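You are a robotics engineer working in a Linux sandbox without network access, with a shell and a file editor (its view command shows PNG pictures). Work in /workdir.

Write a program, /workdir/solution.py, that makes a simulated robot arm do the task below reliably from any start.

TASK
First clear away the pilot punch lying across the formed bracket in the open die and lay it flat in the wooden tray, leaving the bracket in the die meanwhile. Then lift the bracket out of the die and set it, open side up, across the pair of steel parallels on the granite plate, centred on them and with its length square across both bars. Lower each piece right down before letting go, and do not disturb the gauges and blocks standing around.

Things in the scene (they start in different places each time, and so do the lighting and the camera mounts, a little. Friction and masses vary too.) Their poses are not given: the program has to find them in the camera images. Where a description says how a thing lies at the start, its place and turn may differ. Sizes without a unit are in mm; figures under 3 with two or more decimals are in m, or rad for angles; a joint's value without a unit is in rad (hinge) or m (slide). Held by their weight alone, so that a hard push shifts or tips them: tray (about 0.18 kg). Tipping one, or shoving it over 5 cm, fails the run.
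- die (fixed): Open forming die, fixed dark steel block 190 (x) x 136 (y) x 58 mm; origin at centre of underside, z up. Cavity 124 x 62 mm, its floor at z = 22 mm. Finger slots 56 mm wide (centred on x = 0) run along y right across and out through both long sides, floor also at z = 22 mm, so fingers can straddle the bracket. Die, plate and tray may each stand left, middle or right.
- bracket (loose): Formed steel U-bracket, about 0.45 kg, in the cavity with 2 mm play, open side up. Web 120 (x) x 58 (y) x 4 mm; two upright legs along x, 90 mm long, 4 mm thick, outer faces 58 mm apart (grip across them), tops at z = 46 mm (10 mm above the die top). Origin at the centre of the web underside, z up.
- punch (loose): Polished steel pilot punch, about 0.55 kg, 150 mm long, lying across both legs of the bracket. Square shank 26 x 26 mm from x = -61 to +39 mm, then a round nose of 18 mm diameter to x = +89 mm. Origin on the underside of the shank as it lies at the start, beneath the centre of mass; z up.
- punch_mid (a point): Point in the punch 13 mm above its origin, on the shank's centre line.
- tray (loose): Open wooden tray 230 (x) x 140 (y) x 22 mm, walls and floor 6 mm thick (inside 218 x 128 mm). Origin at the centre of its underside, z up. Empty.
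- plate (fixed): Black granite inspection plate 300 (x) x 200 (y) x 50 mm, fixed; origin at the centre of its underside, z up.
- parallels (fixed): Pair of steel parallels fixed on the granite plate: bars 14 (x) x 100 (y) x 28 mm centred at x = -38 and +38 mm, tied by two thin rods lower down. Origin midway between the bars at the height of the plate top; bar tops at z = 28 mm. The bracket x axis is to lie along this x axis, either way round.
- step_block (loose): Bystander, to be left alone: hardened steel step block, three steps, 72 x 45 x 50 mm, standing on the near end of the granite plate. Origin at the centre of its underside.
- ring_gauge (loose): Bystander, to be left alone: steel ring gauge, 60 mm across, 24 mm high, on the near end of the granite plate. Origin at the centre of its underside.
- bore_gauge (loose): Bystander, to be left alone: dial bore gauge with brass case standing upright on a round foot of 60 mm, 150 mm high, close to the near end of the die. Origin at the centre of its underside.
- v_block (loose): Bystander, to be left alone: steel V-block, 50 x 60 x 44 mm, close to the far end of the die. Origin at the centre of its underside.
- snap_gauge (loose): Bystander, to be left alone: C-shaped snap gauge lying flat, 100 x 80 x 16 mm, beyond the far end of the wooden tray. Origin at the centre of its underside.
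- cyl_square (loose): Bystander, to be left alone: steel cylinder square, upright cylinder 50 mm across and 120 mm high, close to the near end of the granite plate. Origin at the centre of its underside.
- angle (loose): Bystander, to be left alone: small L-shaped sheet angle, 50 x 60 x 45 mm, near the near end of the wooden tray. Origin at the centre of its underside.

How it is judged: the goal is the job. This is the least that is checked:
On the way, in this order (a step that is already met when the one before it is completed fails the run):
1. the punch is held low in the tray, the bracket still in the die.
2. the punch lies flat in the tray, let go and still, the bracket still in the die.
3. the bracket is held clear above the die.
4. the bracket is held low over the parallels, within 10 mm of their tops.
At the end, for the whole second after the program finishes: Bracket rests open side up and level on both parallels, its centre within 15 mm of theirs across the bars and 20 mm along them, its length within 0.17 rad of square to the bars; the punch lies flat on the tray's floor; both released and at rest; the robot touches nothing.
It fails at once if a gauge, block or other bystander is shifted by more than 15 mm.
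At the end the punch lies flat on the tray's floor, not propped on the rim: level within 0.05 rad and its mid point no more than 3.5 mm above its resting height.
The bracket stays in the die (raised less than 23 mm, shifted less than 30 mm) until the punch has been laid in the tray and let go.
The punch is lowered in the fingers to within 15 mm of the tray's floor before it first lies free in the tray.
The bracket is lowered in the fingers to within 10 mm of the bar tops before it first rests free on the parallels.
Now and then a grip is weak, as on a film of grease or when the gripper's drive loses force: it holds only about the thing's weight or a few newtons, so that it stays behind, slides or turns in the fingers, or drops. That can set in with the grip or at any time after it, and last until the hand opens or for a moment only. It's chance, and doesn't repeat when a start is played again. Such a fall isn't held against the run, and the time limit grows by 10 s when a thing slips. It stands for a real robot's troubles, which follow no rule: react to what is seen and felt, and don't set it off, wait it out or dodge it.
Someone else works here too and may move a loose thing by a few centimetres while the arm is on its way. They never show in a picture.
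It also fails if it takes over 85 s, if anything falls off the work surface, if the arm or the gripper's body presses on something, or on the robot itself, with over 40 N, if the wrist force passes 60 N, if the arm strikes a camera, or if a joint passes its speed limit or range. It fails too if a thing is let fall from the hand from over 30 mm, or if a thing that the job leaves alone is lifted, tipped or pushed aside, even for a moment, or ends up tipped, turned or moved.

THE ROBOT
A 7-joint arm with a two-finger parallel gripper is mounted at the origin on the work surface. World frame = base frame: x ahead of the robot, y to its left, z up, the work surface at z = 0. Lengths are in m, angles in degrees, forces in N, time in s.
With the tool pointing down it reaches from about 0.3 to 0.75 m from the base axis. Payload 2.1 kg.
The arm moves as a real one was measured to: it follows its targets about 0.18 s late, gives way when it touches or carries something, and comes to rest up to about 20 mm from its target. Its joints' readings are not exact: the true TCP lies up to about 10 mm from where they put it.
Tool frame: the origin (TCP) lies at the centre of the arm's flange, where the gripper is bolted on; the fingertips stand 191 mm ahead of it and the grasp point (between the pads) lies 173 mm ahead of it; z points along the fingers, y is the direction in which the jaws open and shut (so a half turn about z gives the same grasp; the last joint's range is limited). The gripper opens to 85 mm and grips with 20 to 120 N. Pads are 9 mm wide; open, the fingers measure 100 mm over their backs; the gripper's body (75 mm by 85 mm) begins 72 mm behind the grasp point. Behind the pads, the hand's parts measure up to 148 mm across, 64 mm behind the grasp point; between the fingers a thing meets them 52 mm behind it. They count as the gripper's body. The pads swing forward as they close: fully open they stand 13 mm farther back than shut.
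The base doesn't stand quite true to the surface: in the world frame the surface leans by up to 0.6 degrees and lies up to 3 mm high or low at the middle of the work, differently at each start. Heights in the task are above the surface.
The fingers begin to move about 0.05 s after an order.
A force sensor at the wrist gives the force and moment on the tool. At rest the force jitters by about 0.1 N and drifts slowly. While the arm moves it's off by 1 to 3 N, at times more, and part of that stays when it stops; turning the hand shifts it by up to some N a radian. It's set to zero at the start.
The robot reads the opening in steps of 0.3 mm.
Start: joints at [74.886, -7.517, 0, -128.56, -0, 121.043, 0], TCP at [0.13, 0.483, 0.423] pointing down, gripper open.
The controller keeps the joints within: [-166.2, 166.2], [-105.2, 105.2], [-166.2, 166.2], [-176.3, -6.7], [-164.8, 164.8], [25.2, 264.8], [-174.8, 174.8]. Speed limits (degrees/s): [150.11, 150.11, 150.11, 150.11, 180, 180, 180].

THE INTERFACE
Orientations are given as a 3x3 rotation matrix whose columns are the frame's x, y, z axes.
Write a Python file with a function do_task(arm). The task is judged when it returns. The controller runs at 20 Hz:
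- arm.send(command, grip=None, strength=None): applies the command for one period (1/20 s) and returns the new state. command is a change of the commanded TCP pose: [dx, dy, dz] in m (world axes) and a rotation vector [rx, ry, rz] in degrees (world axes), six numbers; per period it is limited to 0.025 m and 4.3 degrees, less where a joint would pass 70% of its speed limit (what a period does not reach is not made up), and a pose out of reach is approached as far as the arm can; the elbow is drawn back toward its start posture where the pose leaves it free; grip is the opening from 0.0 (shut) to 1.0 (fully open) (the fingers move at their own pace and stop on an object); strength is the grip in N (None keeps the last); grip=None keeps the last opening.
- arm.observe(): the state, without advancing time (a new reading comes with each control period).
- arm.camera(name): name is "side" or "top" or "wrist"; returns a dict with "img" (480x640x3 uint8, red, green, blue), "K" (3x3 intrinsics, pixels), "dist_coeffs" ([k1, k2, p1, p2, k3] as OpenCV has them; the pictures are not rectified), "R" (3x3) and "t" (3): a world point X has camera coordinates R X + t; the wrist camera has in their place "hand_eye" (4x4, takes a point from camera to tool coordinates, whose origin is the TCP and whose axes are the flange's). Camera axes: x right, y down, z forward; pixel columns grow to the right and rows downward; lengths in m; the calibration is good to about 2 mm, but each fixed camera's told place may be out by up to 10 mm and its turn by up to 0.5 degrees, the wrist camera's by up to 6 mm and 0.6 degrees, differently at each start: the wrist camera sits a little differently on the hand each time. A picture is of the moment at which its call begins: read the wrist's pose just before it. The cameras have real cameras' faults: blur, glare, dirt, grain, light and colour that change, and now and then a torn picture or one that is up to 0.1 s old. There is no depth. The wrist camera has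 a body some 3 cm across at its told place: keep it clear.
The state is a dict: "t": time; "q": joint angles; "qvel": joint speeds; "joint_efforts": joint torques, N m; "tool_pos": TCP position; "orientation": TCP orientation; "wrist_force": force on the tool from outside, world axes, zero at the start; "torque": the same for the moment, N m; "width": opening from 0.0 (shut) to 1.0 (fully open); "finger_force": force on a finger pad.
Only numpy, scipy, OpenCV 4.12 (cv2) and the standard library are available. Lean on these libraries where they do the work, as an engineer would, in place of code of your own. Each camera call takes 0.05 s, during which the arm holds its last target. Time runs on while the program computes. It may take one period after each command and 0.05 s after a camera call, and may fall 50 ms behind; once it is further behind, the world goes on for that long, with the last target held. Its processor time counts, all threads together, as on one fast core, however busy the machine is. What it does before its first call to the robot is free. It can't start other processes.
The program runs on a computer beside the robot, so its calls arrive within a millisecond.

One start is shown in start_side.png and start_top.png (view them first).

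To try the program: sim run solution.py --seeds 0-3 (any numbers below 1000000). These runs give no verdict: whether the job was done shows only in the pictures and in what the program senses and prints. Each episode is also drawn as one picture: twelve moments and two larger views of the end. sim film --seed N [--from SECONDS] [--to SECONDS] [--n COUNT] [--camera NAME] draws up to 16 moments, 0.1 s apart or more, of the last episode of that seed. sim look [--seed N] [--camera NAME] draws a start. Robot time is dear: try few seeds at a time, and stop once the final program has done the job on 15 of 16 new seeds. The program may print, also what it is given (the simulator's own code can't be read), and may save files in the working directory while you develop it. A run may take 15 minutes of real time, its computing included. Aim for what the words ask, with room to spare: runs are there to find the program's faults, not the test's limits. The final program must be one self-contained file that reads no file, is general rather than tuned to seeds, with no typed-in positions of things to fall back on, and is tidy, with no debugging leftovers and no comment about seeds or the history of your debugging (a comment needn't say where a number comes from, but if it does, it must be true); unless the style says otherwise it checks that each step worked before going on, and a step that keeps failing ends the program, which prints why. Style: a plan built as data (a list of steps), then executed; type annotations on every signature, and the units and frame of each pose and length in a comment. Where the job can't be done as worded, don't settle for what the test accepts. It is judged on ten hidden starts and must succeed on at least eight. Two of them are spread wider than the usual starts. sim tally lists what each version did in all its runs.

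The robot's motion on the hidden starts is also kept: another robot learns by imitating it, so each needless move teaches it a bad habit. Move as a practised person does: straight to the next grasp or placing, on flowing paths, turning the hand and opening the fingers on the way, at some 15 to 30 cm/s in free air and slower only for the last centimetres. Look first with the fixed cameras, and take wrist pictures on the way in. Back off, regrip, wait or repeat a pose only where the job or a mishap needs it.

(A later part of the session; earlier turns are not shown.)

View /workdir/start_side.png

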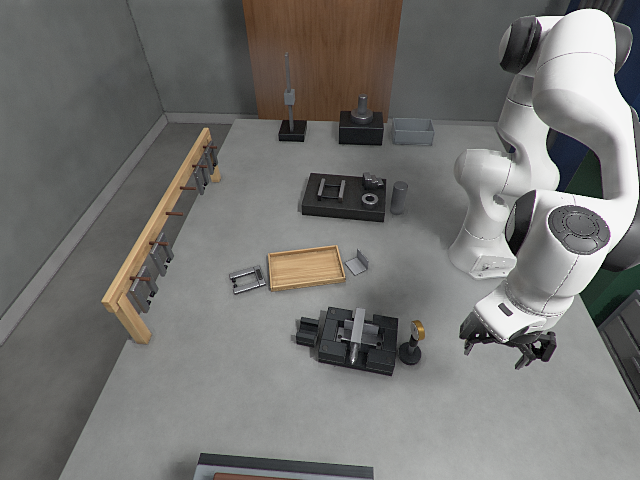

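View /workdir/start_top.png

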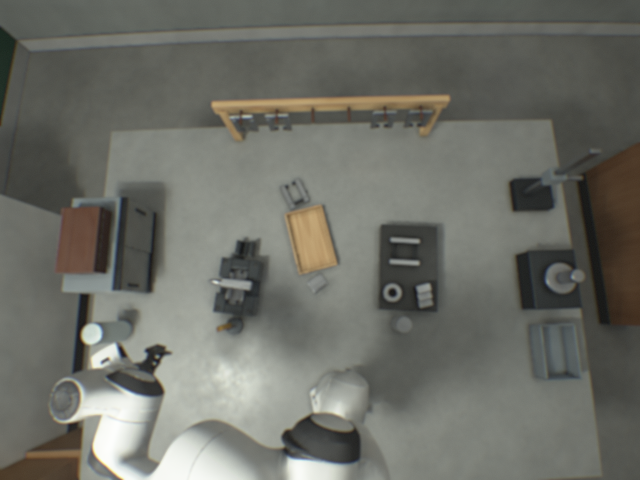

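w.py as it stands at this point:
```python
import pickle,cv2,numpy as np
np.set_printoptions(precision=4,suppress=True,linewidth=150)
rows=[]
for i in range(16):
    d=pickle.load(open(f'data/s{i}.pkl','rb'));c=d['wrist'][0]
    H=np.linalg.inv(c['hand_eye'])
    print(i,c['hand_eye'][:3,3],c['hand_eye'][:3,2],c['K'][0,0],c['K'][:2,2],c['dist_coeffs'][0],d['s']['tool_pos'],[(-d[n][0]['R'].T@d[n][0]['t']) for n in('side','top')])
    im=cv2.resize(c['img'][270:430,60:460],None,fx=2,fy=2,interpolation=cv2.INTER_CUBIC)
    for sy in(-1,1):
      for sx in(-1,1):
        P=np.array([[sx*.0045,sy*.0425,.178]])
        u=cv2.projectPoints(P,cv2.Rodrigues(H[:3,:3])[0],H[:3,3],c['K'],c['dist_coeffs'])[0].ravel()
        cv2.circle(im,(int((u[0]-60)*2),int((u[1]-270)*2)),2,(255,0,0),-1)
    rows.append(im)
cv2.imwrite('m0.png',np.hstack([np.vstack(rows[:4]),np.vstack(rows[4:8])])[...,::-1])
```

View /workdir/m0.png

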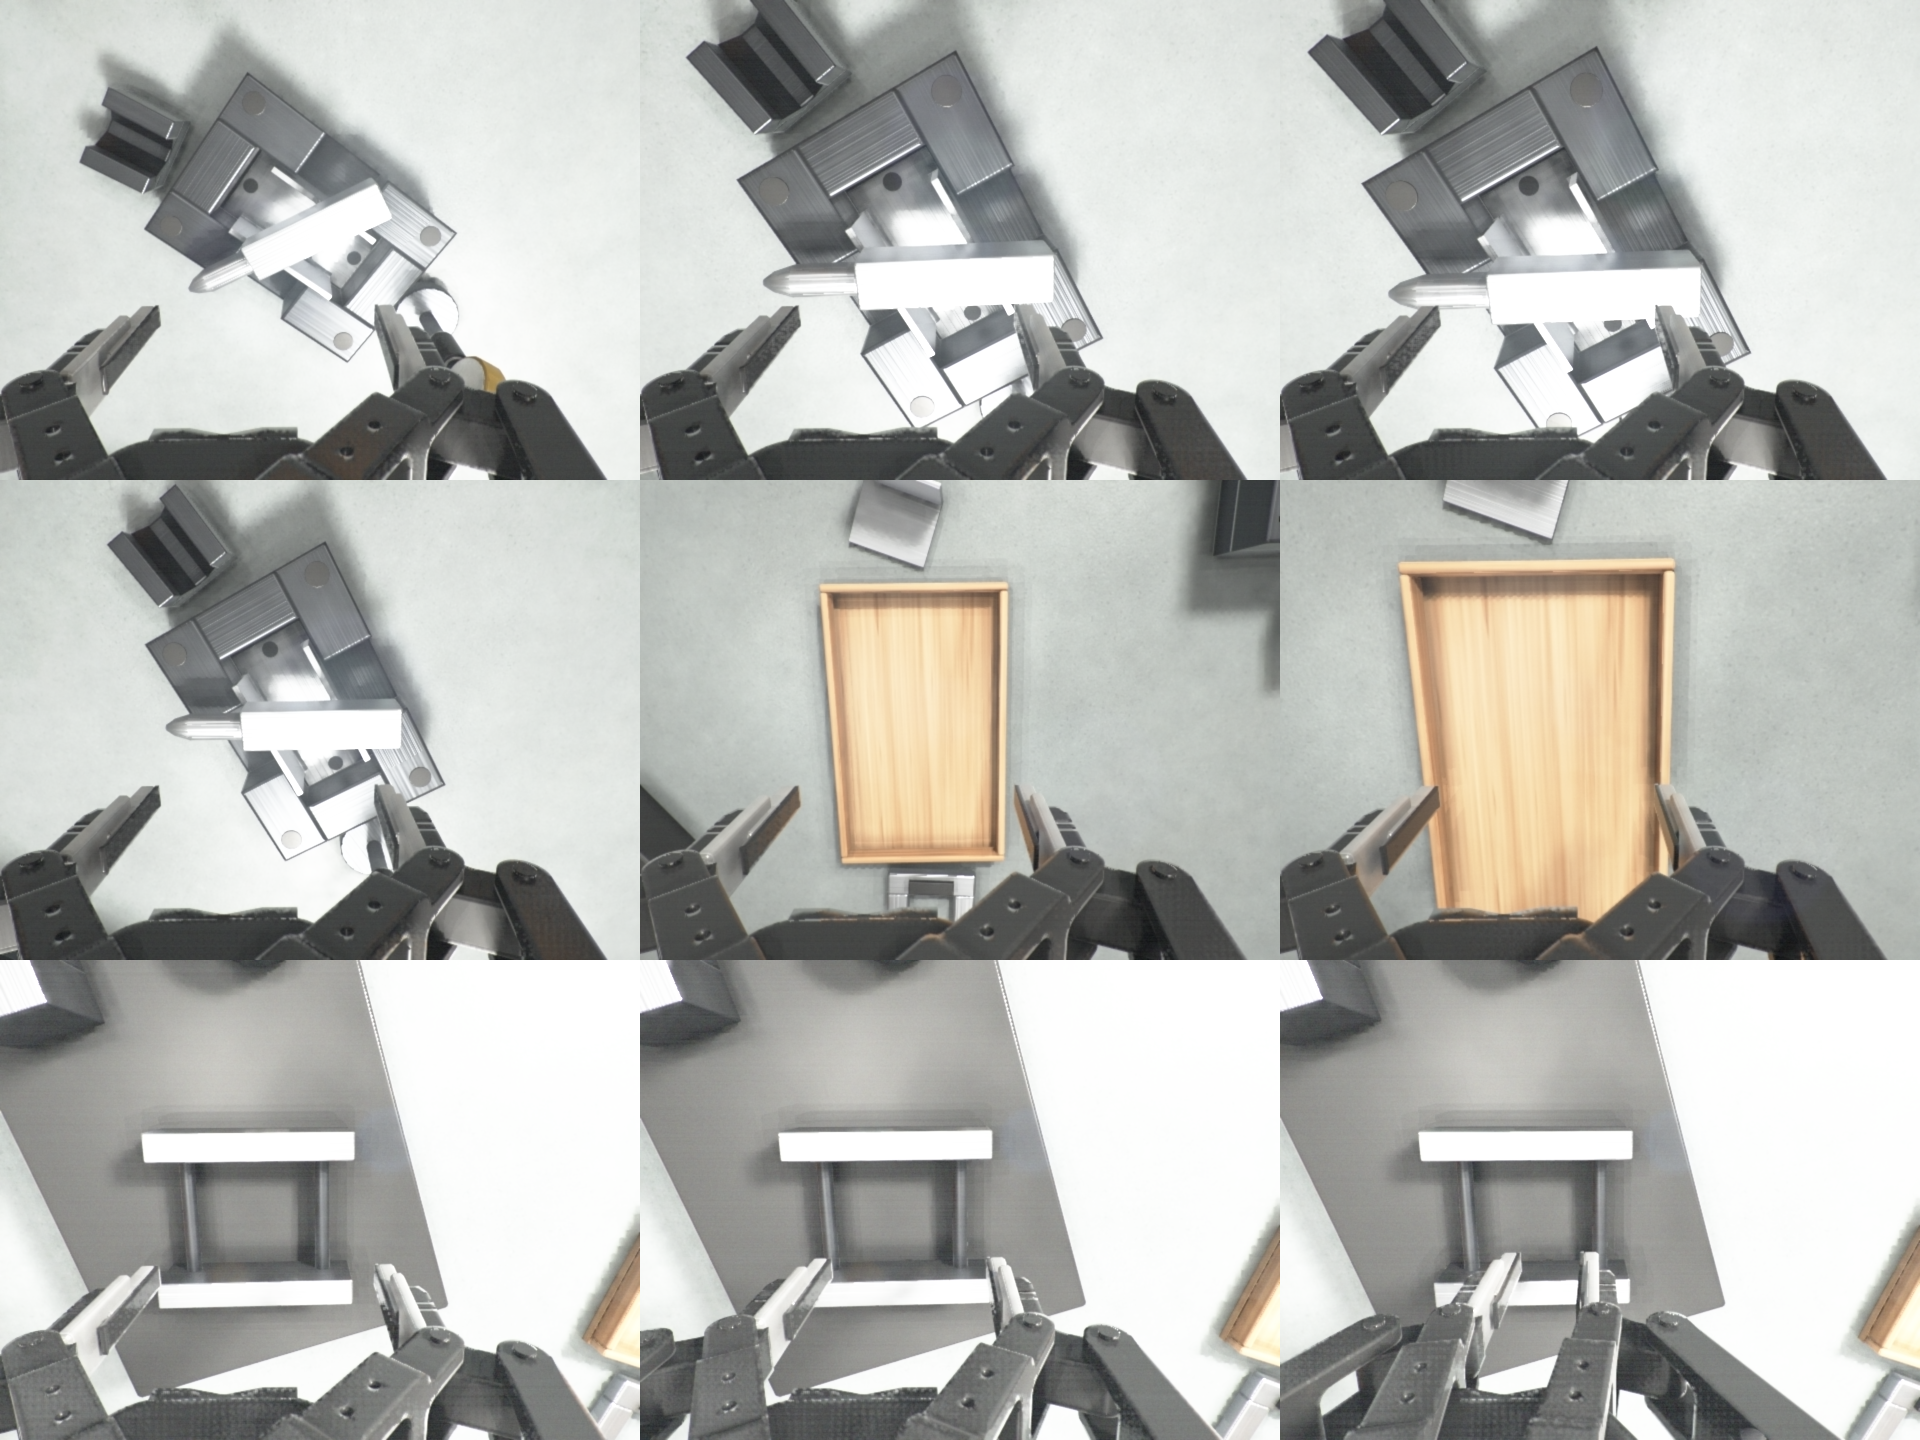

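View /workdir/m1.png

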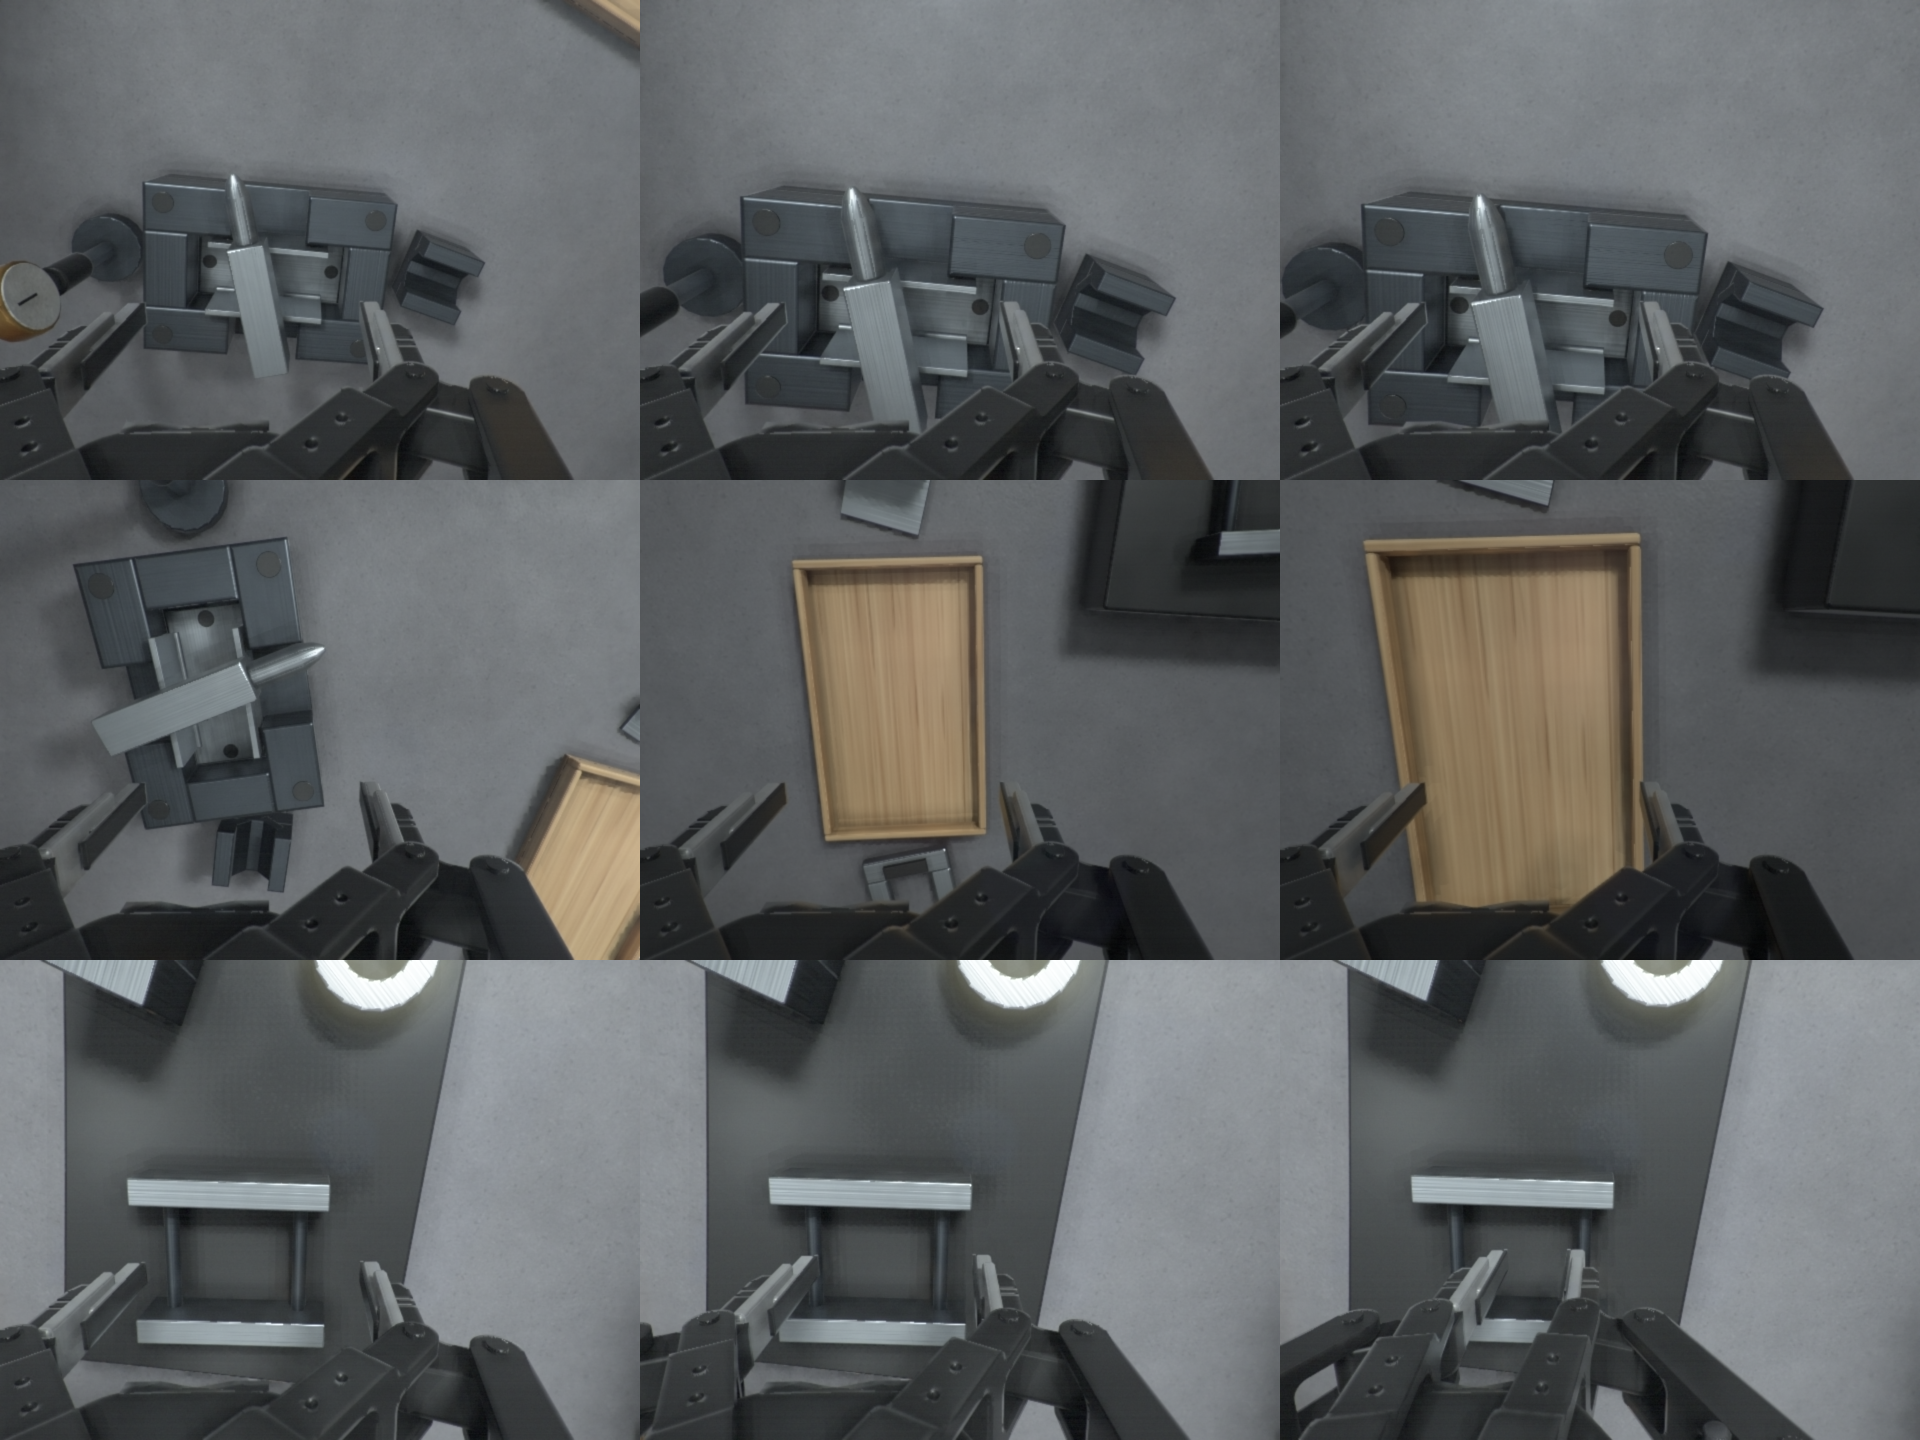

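```bash
cd /workdir; cat > part1.py <<'E'
"""Clear the punch from the die into the tray, then set the bracket on the parallels.

Every part is found by fitting the edges of its known shape to pictures: first those of the
fixed cameras, then wrist pictures taken on the way in. PLAN, at the end, lists the steps.

Units are m, rad, s and N, unless a name ends in _mm. A "pose" is a 4x4 matrix that takes points
from a thing's own frame to the world frame (the robot's base), unless a comment says otherwise.
"""
from __future__ import annotations

from collections import deque
from dataclasses import dataclass, field
from itertools import product
from typing import Any, Callable, Sequence

import cv2
import numpy as np
from numpy.lib.stride_tricks import sliding_window_view
from scipy import ndimage
from scipy.interpolate import BSpline
from scipy.spatial.transform import Rotation

cv2.setNumThreads(1)

Array = np.ndarray


class Mishap(Exception):
    """A step did not work; the text says why."""


# ---------------------------------------------------------------------------------- geometry

def make_pose(xyz: Sequence[float], yaw: float = 0.0, pitch: float = 0.0, roll: float = 0.0) -> Array:
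    """Pose from a position (m) and z-y-x angles (rad), both in the parent frame."""
    pose = np.eye(4)
    pose[:3, :3] = Rotation.from_euler("ZYX", [yaw, pitch, roll]).as_matrix()
    pose[:3, 3] = xyz
    return pose


def coordinates(pose: Array) -> Array:
    """The inverse of make_pose: x, y, z (m), yaw, pitch, roll (rad)."""
    return np.r_[pose[:3, 3], Rotation.from_matrix(pose[:3, :3]).as_euler("ZYX")]


def transform(pose: Array, points: Array) -> Array:
    """Points (m) of the pose's own frame in its parent frame."""
    return points @ pose[:3, :3].T + pose[:3, 3]


def turned(pose: Array, angle: float) -> Array:
    """The pose turned on the spot by angle (rad) about its parent's z axis."""
    result = pose.copy()
    result[:3, :3] = cv2.Rodrigues(np.array([0.0, 0.0, angle]))[0] @ pose[:3, :3]
    return result


def tilt(pose: Array) -> float:
    """Angle (rad) between the pose's z axis and its parent's."""
    return float(np.arccos(np.clip(pose[2, 2], -1.0, 1.0)))


def wrap(angle: Any, period: float = 2 * np.pi) -> Any:
    """The angle (rad) brought within half a period of zero."""
    return (angle + period / 2) % period - period / 2


def unit(vectors: Array) -> Array:
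    return vectors / (np.linalg.norm(vectors, axis=-1, keepdims=True) + 1e-12)


# ------------------------------------------------------------------------------------ shapes

@dataclass(frozen=True)
class Shape:
    """A part's boxes and sample points on its edges; m, in the part's own frame."""
    boxes: Array     # (n, 2, 3): lower and upper corners
    points: Array    # (m, 3)
    tangents: Array  # (m, 3): direction of the edge at each point
    radii: Array     # (m,): for a round's outline, its signed distance from the point, else 0
    level: float     # height of the most telling edges


Solid = tuple[Array, Array]  # pose and boxes (m, own frame) of something that can hide an edge


def boxes_mm(*spans_mm: Sequence[float]) -> Array:
    """Boxes (m) from spans x0, x1, y0, y1, z0, z1."""
    return np.sort(np.reshape(spans_mm, (-1, 3, 2)), axis=2).transpose(0, 2, 1) / 1000.0


def make_shape(boxes: Array, spacing_mm: float, level_mm: float,
               lines_mm: Sequence[Sequence[float]] = ()) -> Shape:
    """Sample the boxes' edges, and further lines (x0, y0, z0, x1, y1, z1, radius0, radius1)."""
    lines = [np.array(line) / 1000.0 for line in lines_mm]
    for box, axis, i, j in product(boxes, range(3), range(2), range(2)):
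        ends = box.copy()
        ends[:, axis - 1], ends[:, axis - 2] = box[i, axis - 1], box[j, axis - 2]
        lines.append(np.r_[ends.ravel(), 0.0, 0.0])
    rows = []
    for line in lines:
        span = line[3:6] - line[:3]
        count = max(1, round(np.linalg.norm(span) * 1000.0 / spacing_mm))
        rows += [np.r_[line[:3] + u * span, unit(span), line[6] + u * (line[7] - line[6])]
                 for u in (np.arange(count) + 0.5) / count]
    table = np.unique(np.round(rows, 5), axis=0)
    # Where boxes meet flush there is no edge: a true one has 1 or 3 of its 4 quadrants filled.
    across = np.roll(table[:, 3:6], 1, axis=1), np.roll(table[:, 3:6], 2, axis=1)
    filled = np.zeros(len(table), int)
    for a, b in product((-3e-4, 3e-4), repeat=2):
        probe = (table[:, :3] + a * across[0] + b * across[1])[:, None]
        filled += ((probe > boxes[:, 0]) & (probe < boxes[:, 1])).all(2).any(1)
    marked = np.array([any(np.linalg.norm(np.cross(p - l[:3], unit(l[3:6] - l[:3]))) < 1e-4
                           for l in lines[:len(lines_mm)]) for p in table[:, :3]])
    table = table[(filled % 2 == 1) | marked]
    return Shape(boxes, table[:, :3], table[:, 3:6], table[:, 6], level_mm / 1000.0)


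def circle_mm(x: float, y: float, z: float, radius: float) -> list[list[float]]:
    """A level circle as lines for make_shape; all in mm, in the part's frame."""
    rim = [[x + radius * np.cos(a), y + radius * np.sin(a), z] for a in np.linspace(0, 2 * np.pi, 9)]
    return [[*a, *b, 0, 0] for a, b in zip(rim, rim[1:])]


SIDES = (-1, 1)
SHAPES = {
    "die": make_shape(boxes_mm(
        (-95, 95, -68, 68, 0, 22),
        *[(62 * s, 95 * s, -31, 31, 22, 58) for s in SIDES],
        *[(28 * s, 95 * s, 31 * t, 68 * t, 22, 58) for s in SIDES for t in SIDES]), 9, 58,
        [(62 * s, 31 * t, 58, 95 * s, 31 * t, 58, 0, 0) for s in SIDES for t in SIDES]),
    "bracket": make_shape(boxes_mm(
        (-60, 60, -29, 29, 0, 4), *[(-45, 45, 25 * s, 29 * s, 4, 46) for s in SIDES]), 7, 30,
        circle_mm(-48, 0, 4, 5.5) + circle_mm(48, 0, 4, 5.5)),
    "punch": make_shape(boxes_mm((-61, 39, -13, 13, 0, 26)), 4, 22, [
        line for s in SIDES for line in (
            (40, 0, 13, 70, 0, 13, 9 * s, 9 * s), (72, 0, 13, 88, 0, 13, 8 * s, 3 * s))]),
    "tray": make_shape(boxes_mm(
        (-115, 115, -70, 70, 0, 6), *[(-115, 115, 64 * s, 70 * s, 6, 22) for s in SIDES],
        *[(109 * s, 115 * s, -64, 64, 6, 22) for s in SIDES]), 12, 22),
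    "plate": make_shape(boxes_mm((-150, 150, -100, 100, 0, 50)), 12, 50),
    "parallels": make_shape(boxes_mm(*[(31 * s, 45 * s, -50, 50, 0, 28) for s in SIDES]), 5, 28),
}
OPEN_PADS = make_shape(boxes_mm(*[(-4.5, 4.5, 42.5 * s, 49 * s, 141, 178) for s in SIDES]), 2, 175)  # tool frame

PLATE_TOP = 0.050     # m above the work surface
TIP = 0.191           # m along the tool's z axis to the shut fingertips
FULL_OPENING = 0.085  # m


def tip_setback(opening: float) -> float:
    """How far (m) the fingertips stand back from TIP at this opening (m): they swing on an arc."""
    return 0.013 * (max(opening - 0.010, 0.0) / (FULL_OPENING - 0.010)) ** 2


def hand_boxes(opening: float) -> Array:
    """What of the hand blocks the wrist camera's view at this opening (m); m, tool frame."""
    half_mm, tip_mm = 500.0 * opening, 1000.0 * (TIP - tip_setback(opening))
    return boxes_mm(
        (-12, 40, -90, 90, 0, 100),
        *[(-7, 7, (half_mm - 1) * s, (half_mm + 13) * s, 100, tip_mm + 1) for s in SIDES],
        *[(-10, 20, (half_mm - 10) * s, (half_mm + 40) * s, 90, tip_mm - 52) for s in SIDES])


# ------------------------------------------------------------------------------------ vision

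EDGE_CONTRAST = 0.03  # step of log brightness per pixel that counts as half an edge
DIRECTIONS = 12       # edge directions told apart in a search


class View:
    """One picture, prepared for edge fitting, and the pose of the camera that took it."""

    def __init__(self, picture: dict, pose: Array, solids: Sequence[Solid] = ()) -> None:
        self.pose, self.inverse, self.solids = pose, np.linalg.inv(pose), list(solids)
        self.matrix, self.distortion = np.asarray(picture["K"]), np.asarray(picture["dist_coeffs"])
        logs = cv2.LUT(picture["img"], np.log(np.arange(256, dtype=np.float32) + 16))
        # Two channels: log brightness, and warmth (red against blue).
        mix = np.array([[0.33, 0.34, 0.33], [0.35, 0.0, -0.35]])
        self.image = cv2.GaussianBlur(cv2.transform(logs, mix), (5, 5), 0.8)

    def visible(self, points: Array, solids: Sequence[Solid]) -> Array:
        """Which points (m, world frame) are in the picture and not behind a solid."""
        local = transform(self.inverse, points)
        pixels = local @ self.matrix[:2].T / np.maximum(local[:, 2:], 1e-3)
        seen = ((pixels > 6) & (pixels < np.array(self.image.shape[1::-1]) - 6)).all(1)
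        for pose, boxes in (*solids, *self.solids):
            starts = ((points - pose[:3, 3]) @ pose[:3, :3]).T[:, None]
            rays = ((self.pose[:3, 3] - points) @ pose[:3, :3]).T[:, None] + 1e-9
            low = (boxes[:, 0].T[..., None] + 3e-4 - starts) / rays
            high = (boxes[:, 1].T[..., None] - 3e-4 - starts) / rays
            enter, leave = np.minimum(low, high).max(0), np.maximum(low, high).min(0)
            seen &= ~((enter < leave) & (leave > 0) & (enter < 1)).any(0)
        return seen

    def edges(self, shape: Shape, pose: Array) -> tuple[Array, Array]:
        """The shape's edge points (m) and their tangents in the world frame, as seen from here."""
        points, tangents = transform(pose, shape.points), shape.tangents @ pose[:3, :3].T
        if shape.radii.any():
            points = points + shape.radii[:, None] * unit(np.cross(tangents, points - self.pose[:3, 3]))
        return points, tangents

    def shown(self, shape: Shape, pose: Array, solids: Sequence[Solid]) -> Array:
        """Which of the shape's edge points can be seen, given other solids."""
        return self.visible(self.edges(shape, pose)[0], [(pose, shape.boxes), *solids])

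    def plan(self, corner: Sequence[float], size: tuple[int, int], cell: float) -> Array:
        """The picture laid on a level grid from corner (m, world); columns run along x, rows along y."""
        grid = np.array([[cell, 0, corner[0]], [0, cell, corner[1]], [0, 0, corner[2]], [0, 0, 1]])
        maps = cv2.initUndistortRectifyMap(self.matrix, self.distortion, np.linalg.inv(self.inverse[:3] @ grid),
                                           np.eye(3), size, cv2.CV_32FC1)
        return cv2.remap(self.image, *maps, cv2.INTER_LINEAR, borderMode=cv2.BORDER_REPLICATE)


def edge_maps(plan: Array) -> Array:
    """For each direction, how well (0 to 1) each cell of a plan shows an edge running that way."""
    gx, gy = cv2.Sobel(plan, -1, 1, 0, scale=0.125), cv2.Sobel(plan, -1, 0, 1, scale=0.125)
    power, cos2, sin2 = (a[..., 0] + a[..., 1] for a in (gx * gx + gy * gy, gy * gy - gx * gx, -2 * gx * gy))
    strength = power / (power + EDGE_CONTRAST ** 2)
    cos2, sin2 = cos2 / (power + 1e-9), sin2 / (power + 1e-9)
    maps = []
    for angle in np.arange(DIRECTIONS) * 2 * np.pi / DIRECTIONS:
        agreement = np.maximum(cos2 * float(np.cos(angle)) + sin2 * float(np.sin(angle)), 0)
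        maps.append(strength * (agreement * agreement - 0.25))
    return np.array(maps) / 0.75


def search(views: Sequence[View], shape: Shape, guess: Array, radius: float, turns: Sequence[float],
           cell: float, solids: Sequence[Solid] = (), count: int = 1) -> list[tuple[float, Array]]:
    """Try all level shifts of guess within radius (m), in steps of cell (m), at each of the
    turns (rad). Returns the count best distinct matches as (score, pose)."""
    steps = int(np.ceil(radius / cell))
    height = guess[2, 3] + shape.level
    poses = [turned(guess, turn) for turn in turns]
    total = np.zeros((len(poses), 2 * steps + 1, 2 * steps + 1), np.float32)
    for view in views:
        eye, templates = view.pose[:3, 3], []
        for pose in poses:
            seen = view.shown(shape, pose, solids)
            points, tangents = (a[seen] for a in view.edges(shape, pose))
            # Slide each edge point along its line of sight on to the level of the plan.
            rays = (points - eye) / (points[:, 2:] - eye[2])
            cells = np.rint(((eye + rays * (height - eye[2]))[:, :2] - guess[:2, 3]) / cell).astype(int)
            along = (tangents - rays * tangents[:, 2:])[:, :2]
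            bins = np.rint(np.arctan2(along[:, 1], along[:, 0]) / np.pi * DIRECTIONS).astype(int) % DIRECTIONS
            templates.append(np.c_[bins, cells][np.linalg.norm(along, axis=1) > 0.3])
        cells = np.vstack(templates)[:, 1:]
        if len(cells) == 0:
            continue
        low = cells.min(0)
        size = cells.max(0) - low + 2 * steps + 1
        plan = view.plan([*(guess[:2, 3] + (low - steps) * cell), height], (int(size[0]), int(size[1])), cell)
        windows = sliding_window_view(edge_maps(plan), total.shape[1:], axis=(1, 2))
        for scores, (bins, x, y) in zip(total, (template.T for template in templates)):
            scores += windows[bins, y - low[1], x - low[0]].sum(0) / (len(bins) + 10) / len(views)
    matches = []
    for _ in range(count):
        k, row, column = np.unravel_index(total.argmax(), total.shape)
        pose = poses[k].copy()
        pose[:2, 3] += (np.array([column, row]) - steps) * cell
        matches.append((float(total[k, row, column]), pose))
        alike = np.abs(wrap(np.asarray(turns) - turns[k])) < 0.25
        total[alike, max(row - 4, 0):row + 5, max(column - 4, 0):column + 5] = -1.0
    return matches


@dataclass(frozen=True)
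class Fit:
    pose: Array
    quality: float  # share of the visible edge points that lie on an edge in the picture
    points: int     # how many edge points were visible


def refine(views: Sequence[View], shape: Shape, start: Array, prior: Array, spread: Sequence[float],
           solids: Sequence[Solid] = (), reaches: Sequence[float] = (4.0, 3.0, 2.0, 1.5, 1.2)) -> Fit:
    """Pull the shape from the pose start on to the nearest edges, one Gauss-Newton step per reach
    (pixels). It is held to the pose prior with standard deviations spread: shifts along (m),
    then turns about (rad), the prior's own axes."""
    pose, axes = start.copy(), prior[:3, :3]
    stiffness = np.diag(1.0 / np.square(spread))
    masks = [view.shown(shape, pose, solids) for view in views]
    visible = int(sum(mask.sum() for mask in masks))
    if visible < 12:
        return Fit(pose, 0.0, visible)
    for reach in reaches:
        rows, misses, strengths = [], [], []
        for view, mask in zip(views, masks):
            if not mask.any():
                continue
            points, tangents = (a[mask] for a in view.edges(shape, pose))
            pixels, slopes = cv2.projectPoints(transform(view.inverse, points), np.zeros(3), np.zeros(3),
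                                               view.matrix, view.distortion)
            slopes = slopes[:, 3:6].reshape(-1, 2, 3) @ view.inverse[:3, :3]
            along = unit(np.einsum("nij,nj->ni", slopes, tangents))
            normals = along[:, ::-1] * [-1, 1]
            miss, strength = nearest_edges(view.image, pixels[:, 0], along, normals, reach)
            pull = np.einsum("ni,nij->nj", normals, slopes)
            rows.append(np.c_[pull @ axes, np.cross(points - pose[:3, 3], pull) @ axes])
            misses.append(miss)
            strengths.append(strength)
        jacobian, miss, strength = np.vstack(rows), np.concatenate(misses), np.concatenate(strengths)
        weighted = jacobian.T * (0.2 * strength / (1 + (miss / reach) ** 2) ** 2)
        offset = np.r_[(pose[:3, 3] - prior[:3, 3]) @ axes, cv2.Rodrigues(axes.T @ pose[:3, :3])[0].ravel()]
        step = np.linalg.solve(weighted @ jacobian + stiffness, weighted @ miss - stiffness @ offset)
        pose[:3, 3] += axes @ step[:3]
        pose[:3, :3] = cv2.Rodrigues(axes @ step[3:])[0] @ pose[:3, :3]
    return Fit(pose, float(np.mean(strength * np.exp(-0.5 * ((miss - jacobian @ step) / 1.5) ** 2))), visible)


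def nearest_edges(image: Array, pixels: Array, along: Array, normals: Array, reach: float) -> tuple[Array, Array]:
    """Distance (pixels) along each normal to the likeliest edge, and that edge's strength (0 to 1)."""
    half = int(2 * reach) + 3
    offsets = np.arange(-half, half + 1)
    line = pixels[:, None] + offsets[:, None] * normals[:, None]
    profile = sum(cv2.remap(image, (line + shift * along[:, None]).astype(np.float32), None, cv2.INTER_LINEAR,
                            borderMode=cv2.BORDER_REPLICATE) for shift in (-2.5, 0.0, 2.5)) / 3
    change = (profile[:, 2:] - profile[:, :-2]) / 2
    slope = np.hypot(change[..., 0], change[..., 1])
    before, middle, after = slope[:, :-2], slope[:, 1:-1], slope[:, 2:]
    peaks = np.where((middle >= before) & (middle > after), middle, 0.0)
    best = np.arange(len(pixels)), (np.sqrt(peaks) * np.exp(-0.5 * (offsets[2:-2] / reach) ** 2)).argmax(1)
    fraction = 0.5 * (after - before)[best] / np.maximum((2 * middle - before - after)[best], 1e-6)
    strength = peaks[best] ** 2 / (peaks[best] ** 2 + (0.6 * EDGE_CONTRAST) ** 2)
    return offsets[2:-2][best[1]] + np.clip(fraction, -0.5, 0.5), strength


def turn_range(limit_degrees: float, step_degrees: float) -> Array:
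    """Turns (rad) from -limit to +limit."""
    return np.radians(np.arange(-limit_degrees, limit_degrees + 0.1, step_degrees))


def fixed_view(picture: dict) -> View:
    world_to_camera = np.eye(4)
    world_to_camera[:3, :3], world_to_camera[:3, 3] = picture["R"], picture["t"]
    return View(picture, np.linalg.inv(world_to_camera))


def calibrate_wrist(picture: dict) -> Array | None:
    """The wrist camera's pose in the tool frame, corrected on the open fingers' pads."""
    told = np.asarray(picture["hand_eye"])
    views = [View(picture, told)]
    starts = [search(views, OPEN_PADS, make_pose([0, 0, z]), 0.008, [0.0], 0.0007)[0] for z in (-0.004, 0.0, 0.004)]
    fits = [refine(views, OPEN_PADS, start, np.eye(4), [0.005] * 3 + [0.004] * 3) for _, start in starts]
    fit = max(fits, key=lambda f: f.quality)
    corrected = np.linalg.inv(fit.pose) @ told
    return corrected if fit.quality > 0.25 and np.linalg.norm((corrected - told)[:3, 3]) < 0.012 else None


WORK_CORNER, WORK_SIZE, WORK_CELL = (0.10, -0.72), (100, 180), 0.008  # m (world), cells, m: the area surveyed
FIXED_SPREAD = (0.03, 0.03, 0.004, 0.003, 0.003, 0.3)                 # see refine
IN_DIE = make_pose([0, 0, 0.022])       # the bracket's pose in the die's frame
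ON_BRACKET = 0.068                      # m: height of the punch's underside in the die's frame


def blob_centres(evidence: Array, count: int) -> list[Array]:
    """x, y (m, world) of the strongest patches of a work-area plan that the arm can reach."""
    smooth = cv2.GaussianBlur(evidence, (0, 0), 0.05 / WORK_CELL)
    rows, columns = np.nonzero(smooth == ndimage.maximum_filter(smooth, 15))
    order = np.argsort(-smooth[rows, columns])
    places = np.c_[columns, rows][order] * WORK_CELL + WORK_CORNER
    return [p for p in places if 0.28 < np.hypot(*p) < 0.82 and abs(p[1]) < 0.60 and p[0] > 0.18][:count]


def survey_fixed(views: Sequence[View]) -> dict[str, Array]:
    """Poses of all the parts from the fixed cameras, good to a centimetre or so."""
    def best(name: str, guess: Array, radius: float, turns: Array, cell: float = 0.004) -> Fit:
        score, start = search(views, SHAPES[name], guess, radius, turns, cell)[0]
        fit = refine(views, SHAPES[name], start, start, FIXED_SPREAD, reaches=(2.0, 1.5))
        return Fit(fit.pose, score, fit.points)

    warm, dark = [], []
    for view in views:
        warmth = view.plan([*WORK_CORNER, 0.02], WORK_SIZE, WORK_CELL)[..., 1]
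        warm.append(np.clip((warmth - np.median(warmth)) / 0.08, 0, 1))
        grey = cv2.medianBlur(view.plan([*WORK_CORNER, PLATE_TOP], WORK_SIZE, WORK_CELL)[..., 0].copy(), 3)
        ground = cv2.morphologyEx(cv2.medianBlur(grey, 5), cv2.MORPH_CLOSE, np.ones((35, 35)))
        dark.append(np.clip((ground - grey) / 0.7, 0, 1))
    darkness = cv2.morphologyEx(np.prod(dark, axis=0) ** (1 / len(dark)), cv2.MORPH_CLOSE, np.ones((5, 5)))
    trays, blocks = blob_centres(np.mean(warm, axis=0), 1), blob_centres(darkness, 2)
    if not trays or len(blocks) < 2:
        raise Mishap("the fixed cameras do not show the tray, the die and the plate")

    turns = turn_range(50, 5)
    tray = best("tray", make_pose([*trays[0], 0]), 0.03, turns)
    dies = [best("die", make_pose([*xy, 0]), 0.06, turns, 0.005) for xy in blocks]
    plates = [best("plate", make_pose([*xy, 0]), 0.06, turns, 0.006) for xy in blocks]
    k = int(dies[1].quality + plates[0].quality > dies[0].quality + plates[1].quality)
    die, plate = dies[k], plates[1 - k]
    parallels = best("parallels", plate.pose @ make_pose([0.04, 0, PLATE_TOP]), 0.06, turns)
    punch = best("punch", die.pose @ make_pose([0, 0, ON_BRACKET]), 0.035, turn_range(176, 8))
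    fits = {"tray": tray, "die": die, "plate": plate, "parallels": parallels, "punch": punch}
    for name, fit in fits.items():
        if fit.quality < 0.08:
            raise Mishap(f"the fixed cameras do not show the {name}")
    DEBUG.update({k: round(f.quality, 2) for k, f in fits.items()}, m=round(die.quality + plate.quality - dies[1-k].quality - plates[k].quality, 2))
    return {name: fit.pose for name, fit in fits.items()} | {"bracket": die.pose @ IN_DIE}

DEBUG = {}
E
cat > viz.py <<'E'
import cv2,numpy as np
def draw(im,view,shape,pose,col,solids=(),sc=1,off=(0,0)):
    m=view.shown(shape,pose,solids); P=view.edges(shape,pose)[0][m]
    if not len(P): return
    u=cv2.projectPoints(P@view.inverse[:3,:3].T+view.inverse[:3,3],np.zeros(3),np.zeros(3),view.matrix,view.distortion)[0][:,0]
    for p in (u-off+.5)*sc-.5: cv2.circle(im,(int(round(p[0])),int(round(p[1]))),1,col,-1)
COL=dict(tray=(0,0,255),die=(255,0,0),plate=(255,255,0),parallels=(255,0,255),punch=(0,255,0),bracket=(0,255,255))
E
cat > t1.py <<'E'
import pickle,time,sys
from part1 import *
from viz import *
np.set_printoptions(precision=1,suppress=True,linewidth=170)
ims=[]
for i in range(16):
    d=pickle.load(open(f'data/s{i}.pkl','rb'))
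    t=time.process_time();vs=[fixed_view(d[n][0]) for n in('side','top')];r=survey_fixed(vs);t1=time.process_time()
    h=calibrate_wrist(d['wrist'][0]);t2=time.process_time();h2=calibrate_wrist(d['wrist'][1])
    f=lambda h:None if h is None else (h-d['wrist'][0]['hand_eye'])[:3,3]*1000
    print(i,'%.2f %.2f'%(t1-t,t2-t1),DEBUG,f(h),f(h2),coordinates(np.linalg.inv(r['die'])@r['punch'])[[0,1,3]]*[1000,1000,57.3],coordinates(np.linalg.inv(r['plate'])@r['parallels'])[[0,1,3]]*[1000,1000,57.3])
    im=cv2.resize(d['top'][0]['img'][170:370,160:500],None,fx=1.5,fy=1.5)
    for k in r:
        if k!='bracket':draw(im,vs[1],SHAPES[k],r[k],COL[k],sc=1.5,off=(160,170))
    ims.append(im)
cv2.imwrite('m0.png',np.vstack([np.hstack(ims[i:i+4]) for i in range(0,16,4)])[...,::-1])
E
OMP_NUM_THREADS=1 python3 t1.py
```

View /workdir/m0.png

```text
0 0.13 0.01 {'tray': 0.51, 'die': 0.22, 'plate': 0.62, 'parallels': 0.45, 'punch': 0.25, 'm': 0.47} [-2.   2.6  4. ] [-2.2  2.6  1.8] [-5.4 -6.5 64.1] [ 57.8  -1.6 -17.6]
1 0.12 0.01 {'tray': 0.56, 'die': 0.24, 'plate': 0.59, 'parallels': 0.53, 'punch': 0.38, 'm': 0.46} [-1.2 -3.2  1.7] [-1.2 -3.1  1.7] [ -3.2  -7.7 104.4] [60.7 15.4  6.3]
2 0.12 0.01 {'tray': 0.58, 'die': 0.23, 'plate': 0.61, 'parallels': 0.41, 'punch': 0.4, 'm': 0.47} [-2.6  1.5  1.1] [-2.6  1.5  1.2] [10.3 -3.9 81. ] [ 47.5 -35.7   8.8]
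3 0.12 0.01 {'tray': 0.56, 'die': 0.28, 'plate': 0.52, 'parallels': 0.59, 'punch': 0.39, 'm': 0.34} [1.6 0.9 4.6] [1.6 0.9 4.6] [ 7.8 -1.8 61.3] [58.1 -6.1  7.4]
4 0.12 0.01 {'tray': 0.44, 'die': 0.25, 'plate': 0.65, 'parallels': 0.6, 'punch': 0.4, 'm': 0.49} [ 5.7  2.  -1.8] [5.6 2.1 0.1] [-0.8  3.8 88.9] [41.4 11.4  0.2]
5 0.13 0.01 {'tray': 0.58, 'die': 0.21, 'plate': 0.63, 'parallels': 0.47, 'punch': 0.43, 'm': 0.48} [ 2.2  0.7 -3.1] [ 2.2  0.7 -3.2] [ 17.5  -3.5 103.1] [45.1 -1.9 18.7]
6 0.12 0.01 {'tray': 0.49, 'die': 0.19, 'plate': 0.68, 'parallels': 0.61, 'punch': 0.39, 'm': 0.52} [0.8 2.4 5.8] [0.9 2.4 5. ] [-40.9   6.5  81.1] [54.7 -8.  18.2]
7 0.12 0.01 {'tray': 0.58, 'die': 0.31, 'plate': 0.68, 'parallels': 0.49, 'punch': 0.43, 'm': 0.64} [ 0.7 -0.8  1.7] [ 0.7 -0.8  1.9] [12.3  2.8 72.8] [ 51.9  -5.6 -22.4]
8 0.12 0.01 {'tray': 0.56, 'die': 0.24, 'plate': 0.61, 'parallels': 0.61, 'punch': 0.34, 'm': 0.47} [ 0.  -1.6  1.3] [ 0.  -1.5  1.2] [  7.1   3.4 117.4] [ 52.5   5.5 -15.4]
9 0.12 0.01 {'tray': 0.37, 'die': 0.2, 'plate': 0.52, 'parallels': 0.56, 'punch': 0.29, 'm': 0.32} [1.3 3.1 3.3] [1.3 3.  3.3] [-10.7  -6.6 104.2] [ 49.6 -11.8  12.4]
10 0.12 0.01 {'tray': 0.4, 'die': 0.22, 'plate': 0.56, 'parallels': 0.48, 'punch': 0.38, 'm': 0.45} [-2.2 -2.9 -1.7] [-2.2 -2.9 -1.8] [12.2 -7.6 79.4] [ 55.8 -27.6  15.3]
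11 0.12 0.01 {'tray': 0.6, 'die': 0.21, 'plate': 0.49, 'parallels': 0.49, 'punch': 0.36, 'm': 0.14} [3.  0.2 5.3] [3.  0.2 5.2] [ 34.5 -28.1 -72.5] [46.  19.9 15.3]
12 0.12 0.02 {'tray': 0.46, 'die': 0.2, 'plate': 0.44, 'parallels': 0.42, 'punch': 0.33, 'm': 0.33} [-3.4  2.1 -1.7] [-3.3  2.1 -1.9] [-23.    9.9 119.4] [ 26.6  -2.3 -20.1]
13 0.13 0.01 {'tray': 0.48, 'die': 0.18, 'plate': 0.66, 'parallels': 0.5, 'punch': 0.33, 'm': 0.42} [1.2 3.7 4.2] [1.2 3.7 4.1] [-21.8   1.1  79.1] [ 47.9 -14.8  10.1]
14 0.13 0.01 {'tray': 0.52, 'die': 0.22, 'plate': 0.52, 'parallels': 0.54, 'punch': 0.39, 'm': 0.4} [-1.1  2.2  2.8] [-1.1  2.2  2.7] [ 21.5  -6.1 113.8] [63.1 13.   9.8]
15 0.13 0.01 {'tray': 0.6, 'die': 0.28, 'plate': 0.49, 'parallels': 0.57, 'punch': 0.31, 'm': 0.46} [ 2.1 -4.6  5.5] [ 2.1 -4.6  5.5] [ -6.6 -13.7  79.7] [ 77.7 -14.6 -19.1]
```

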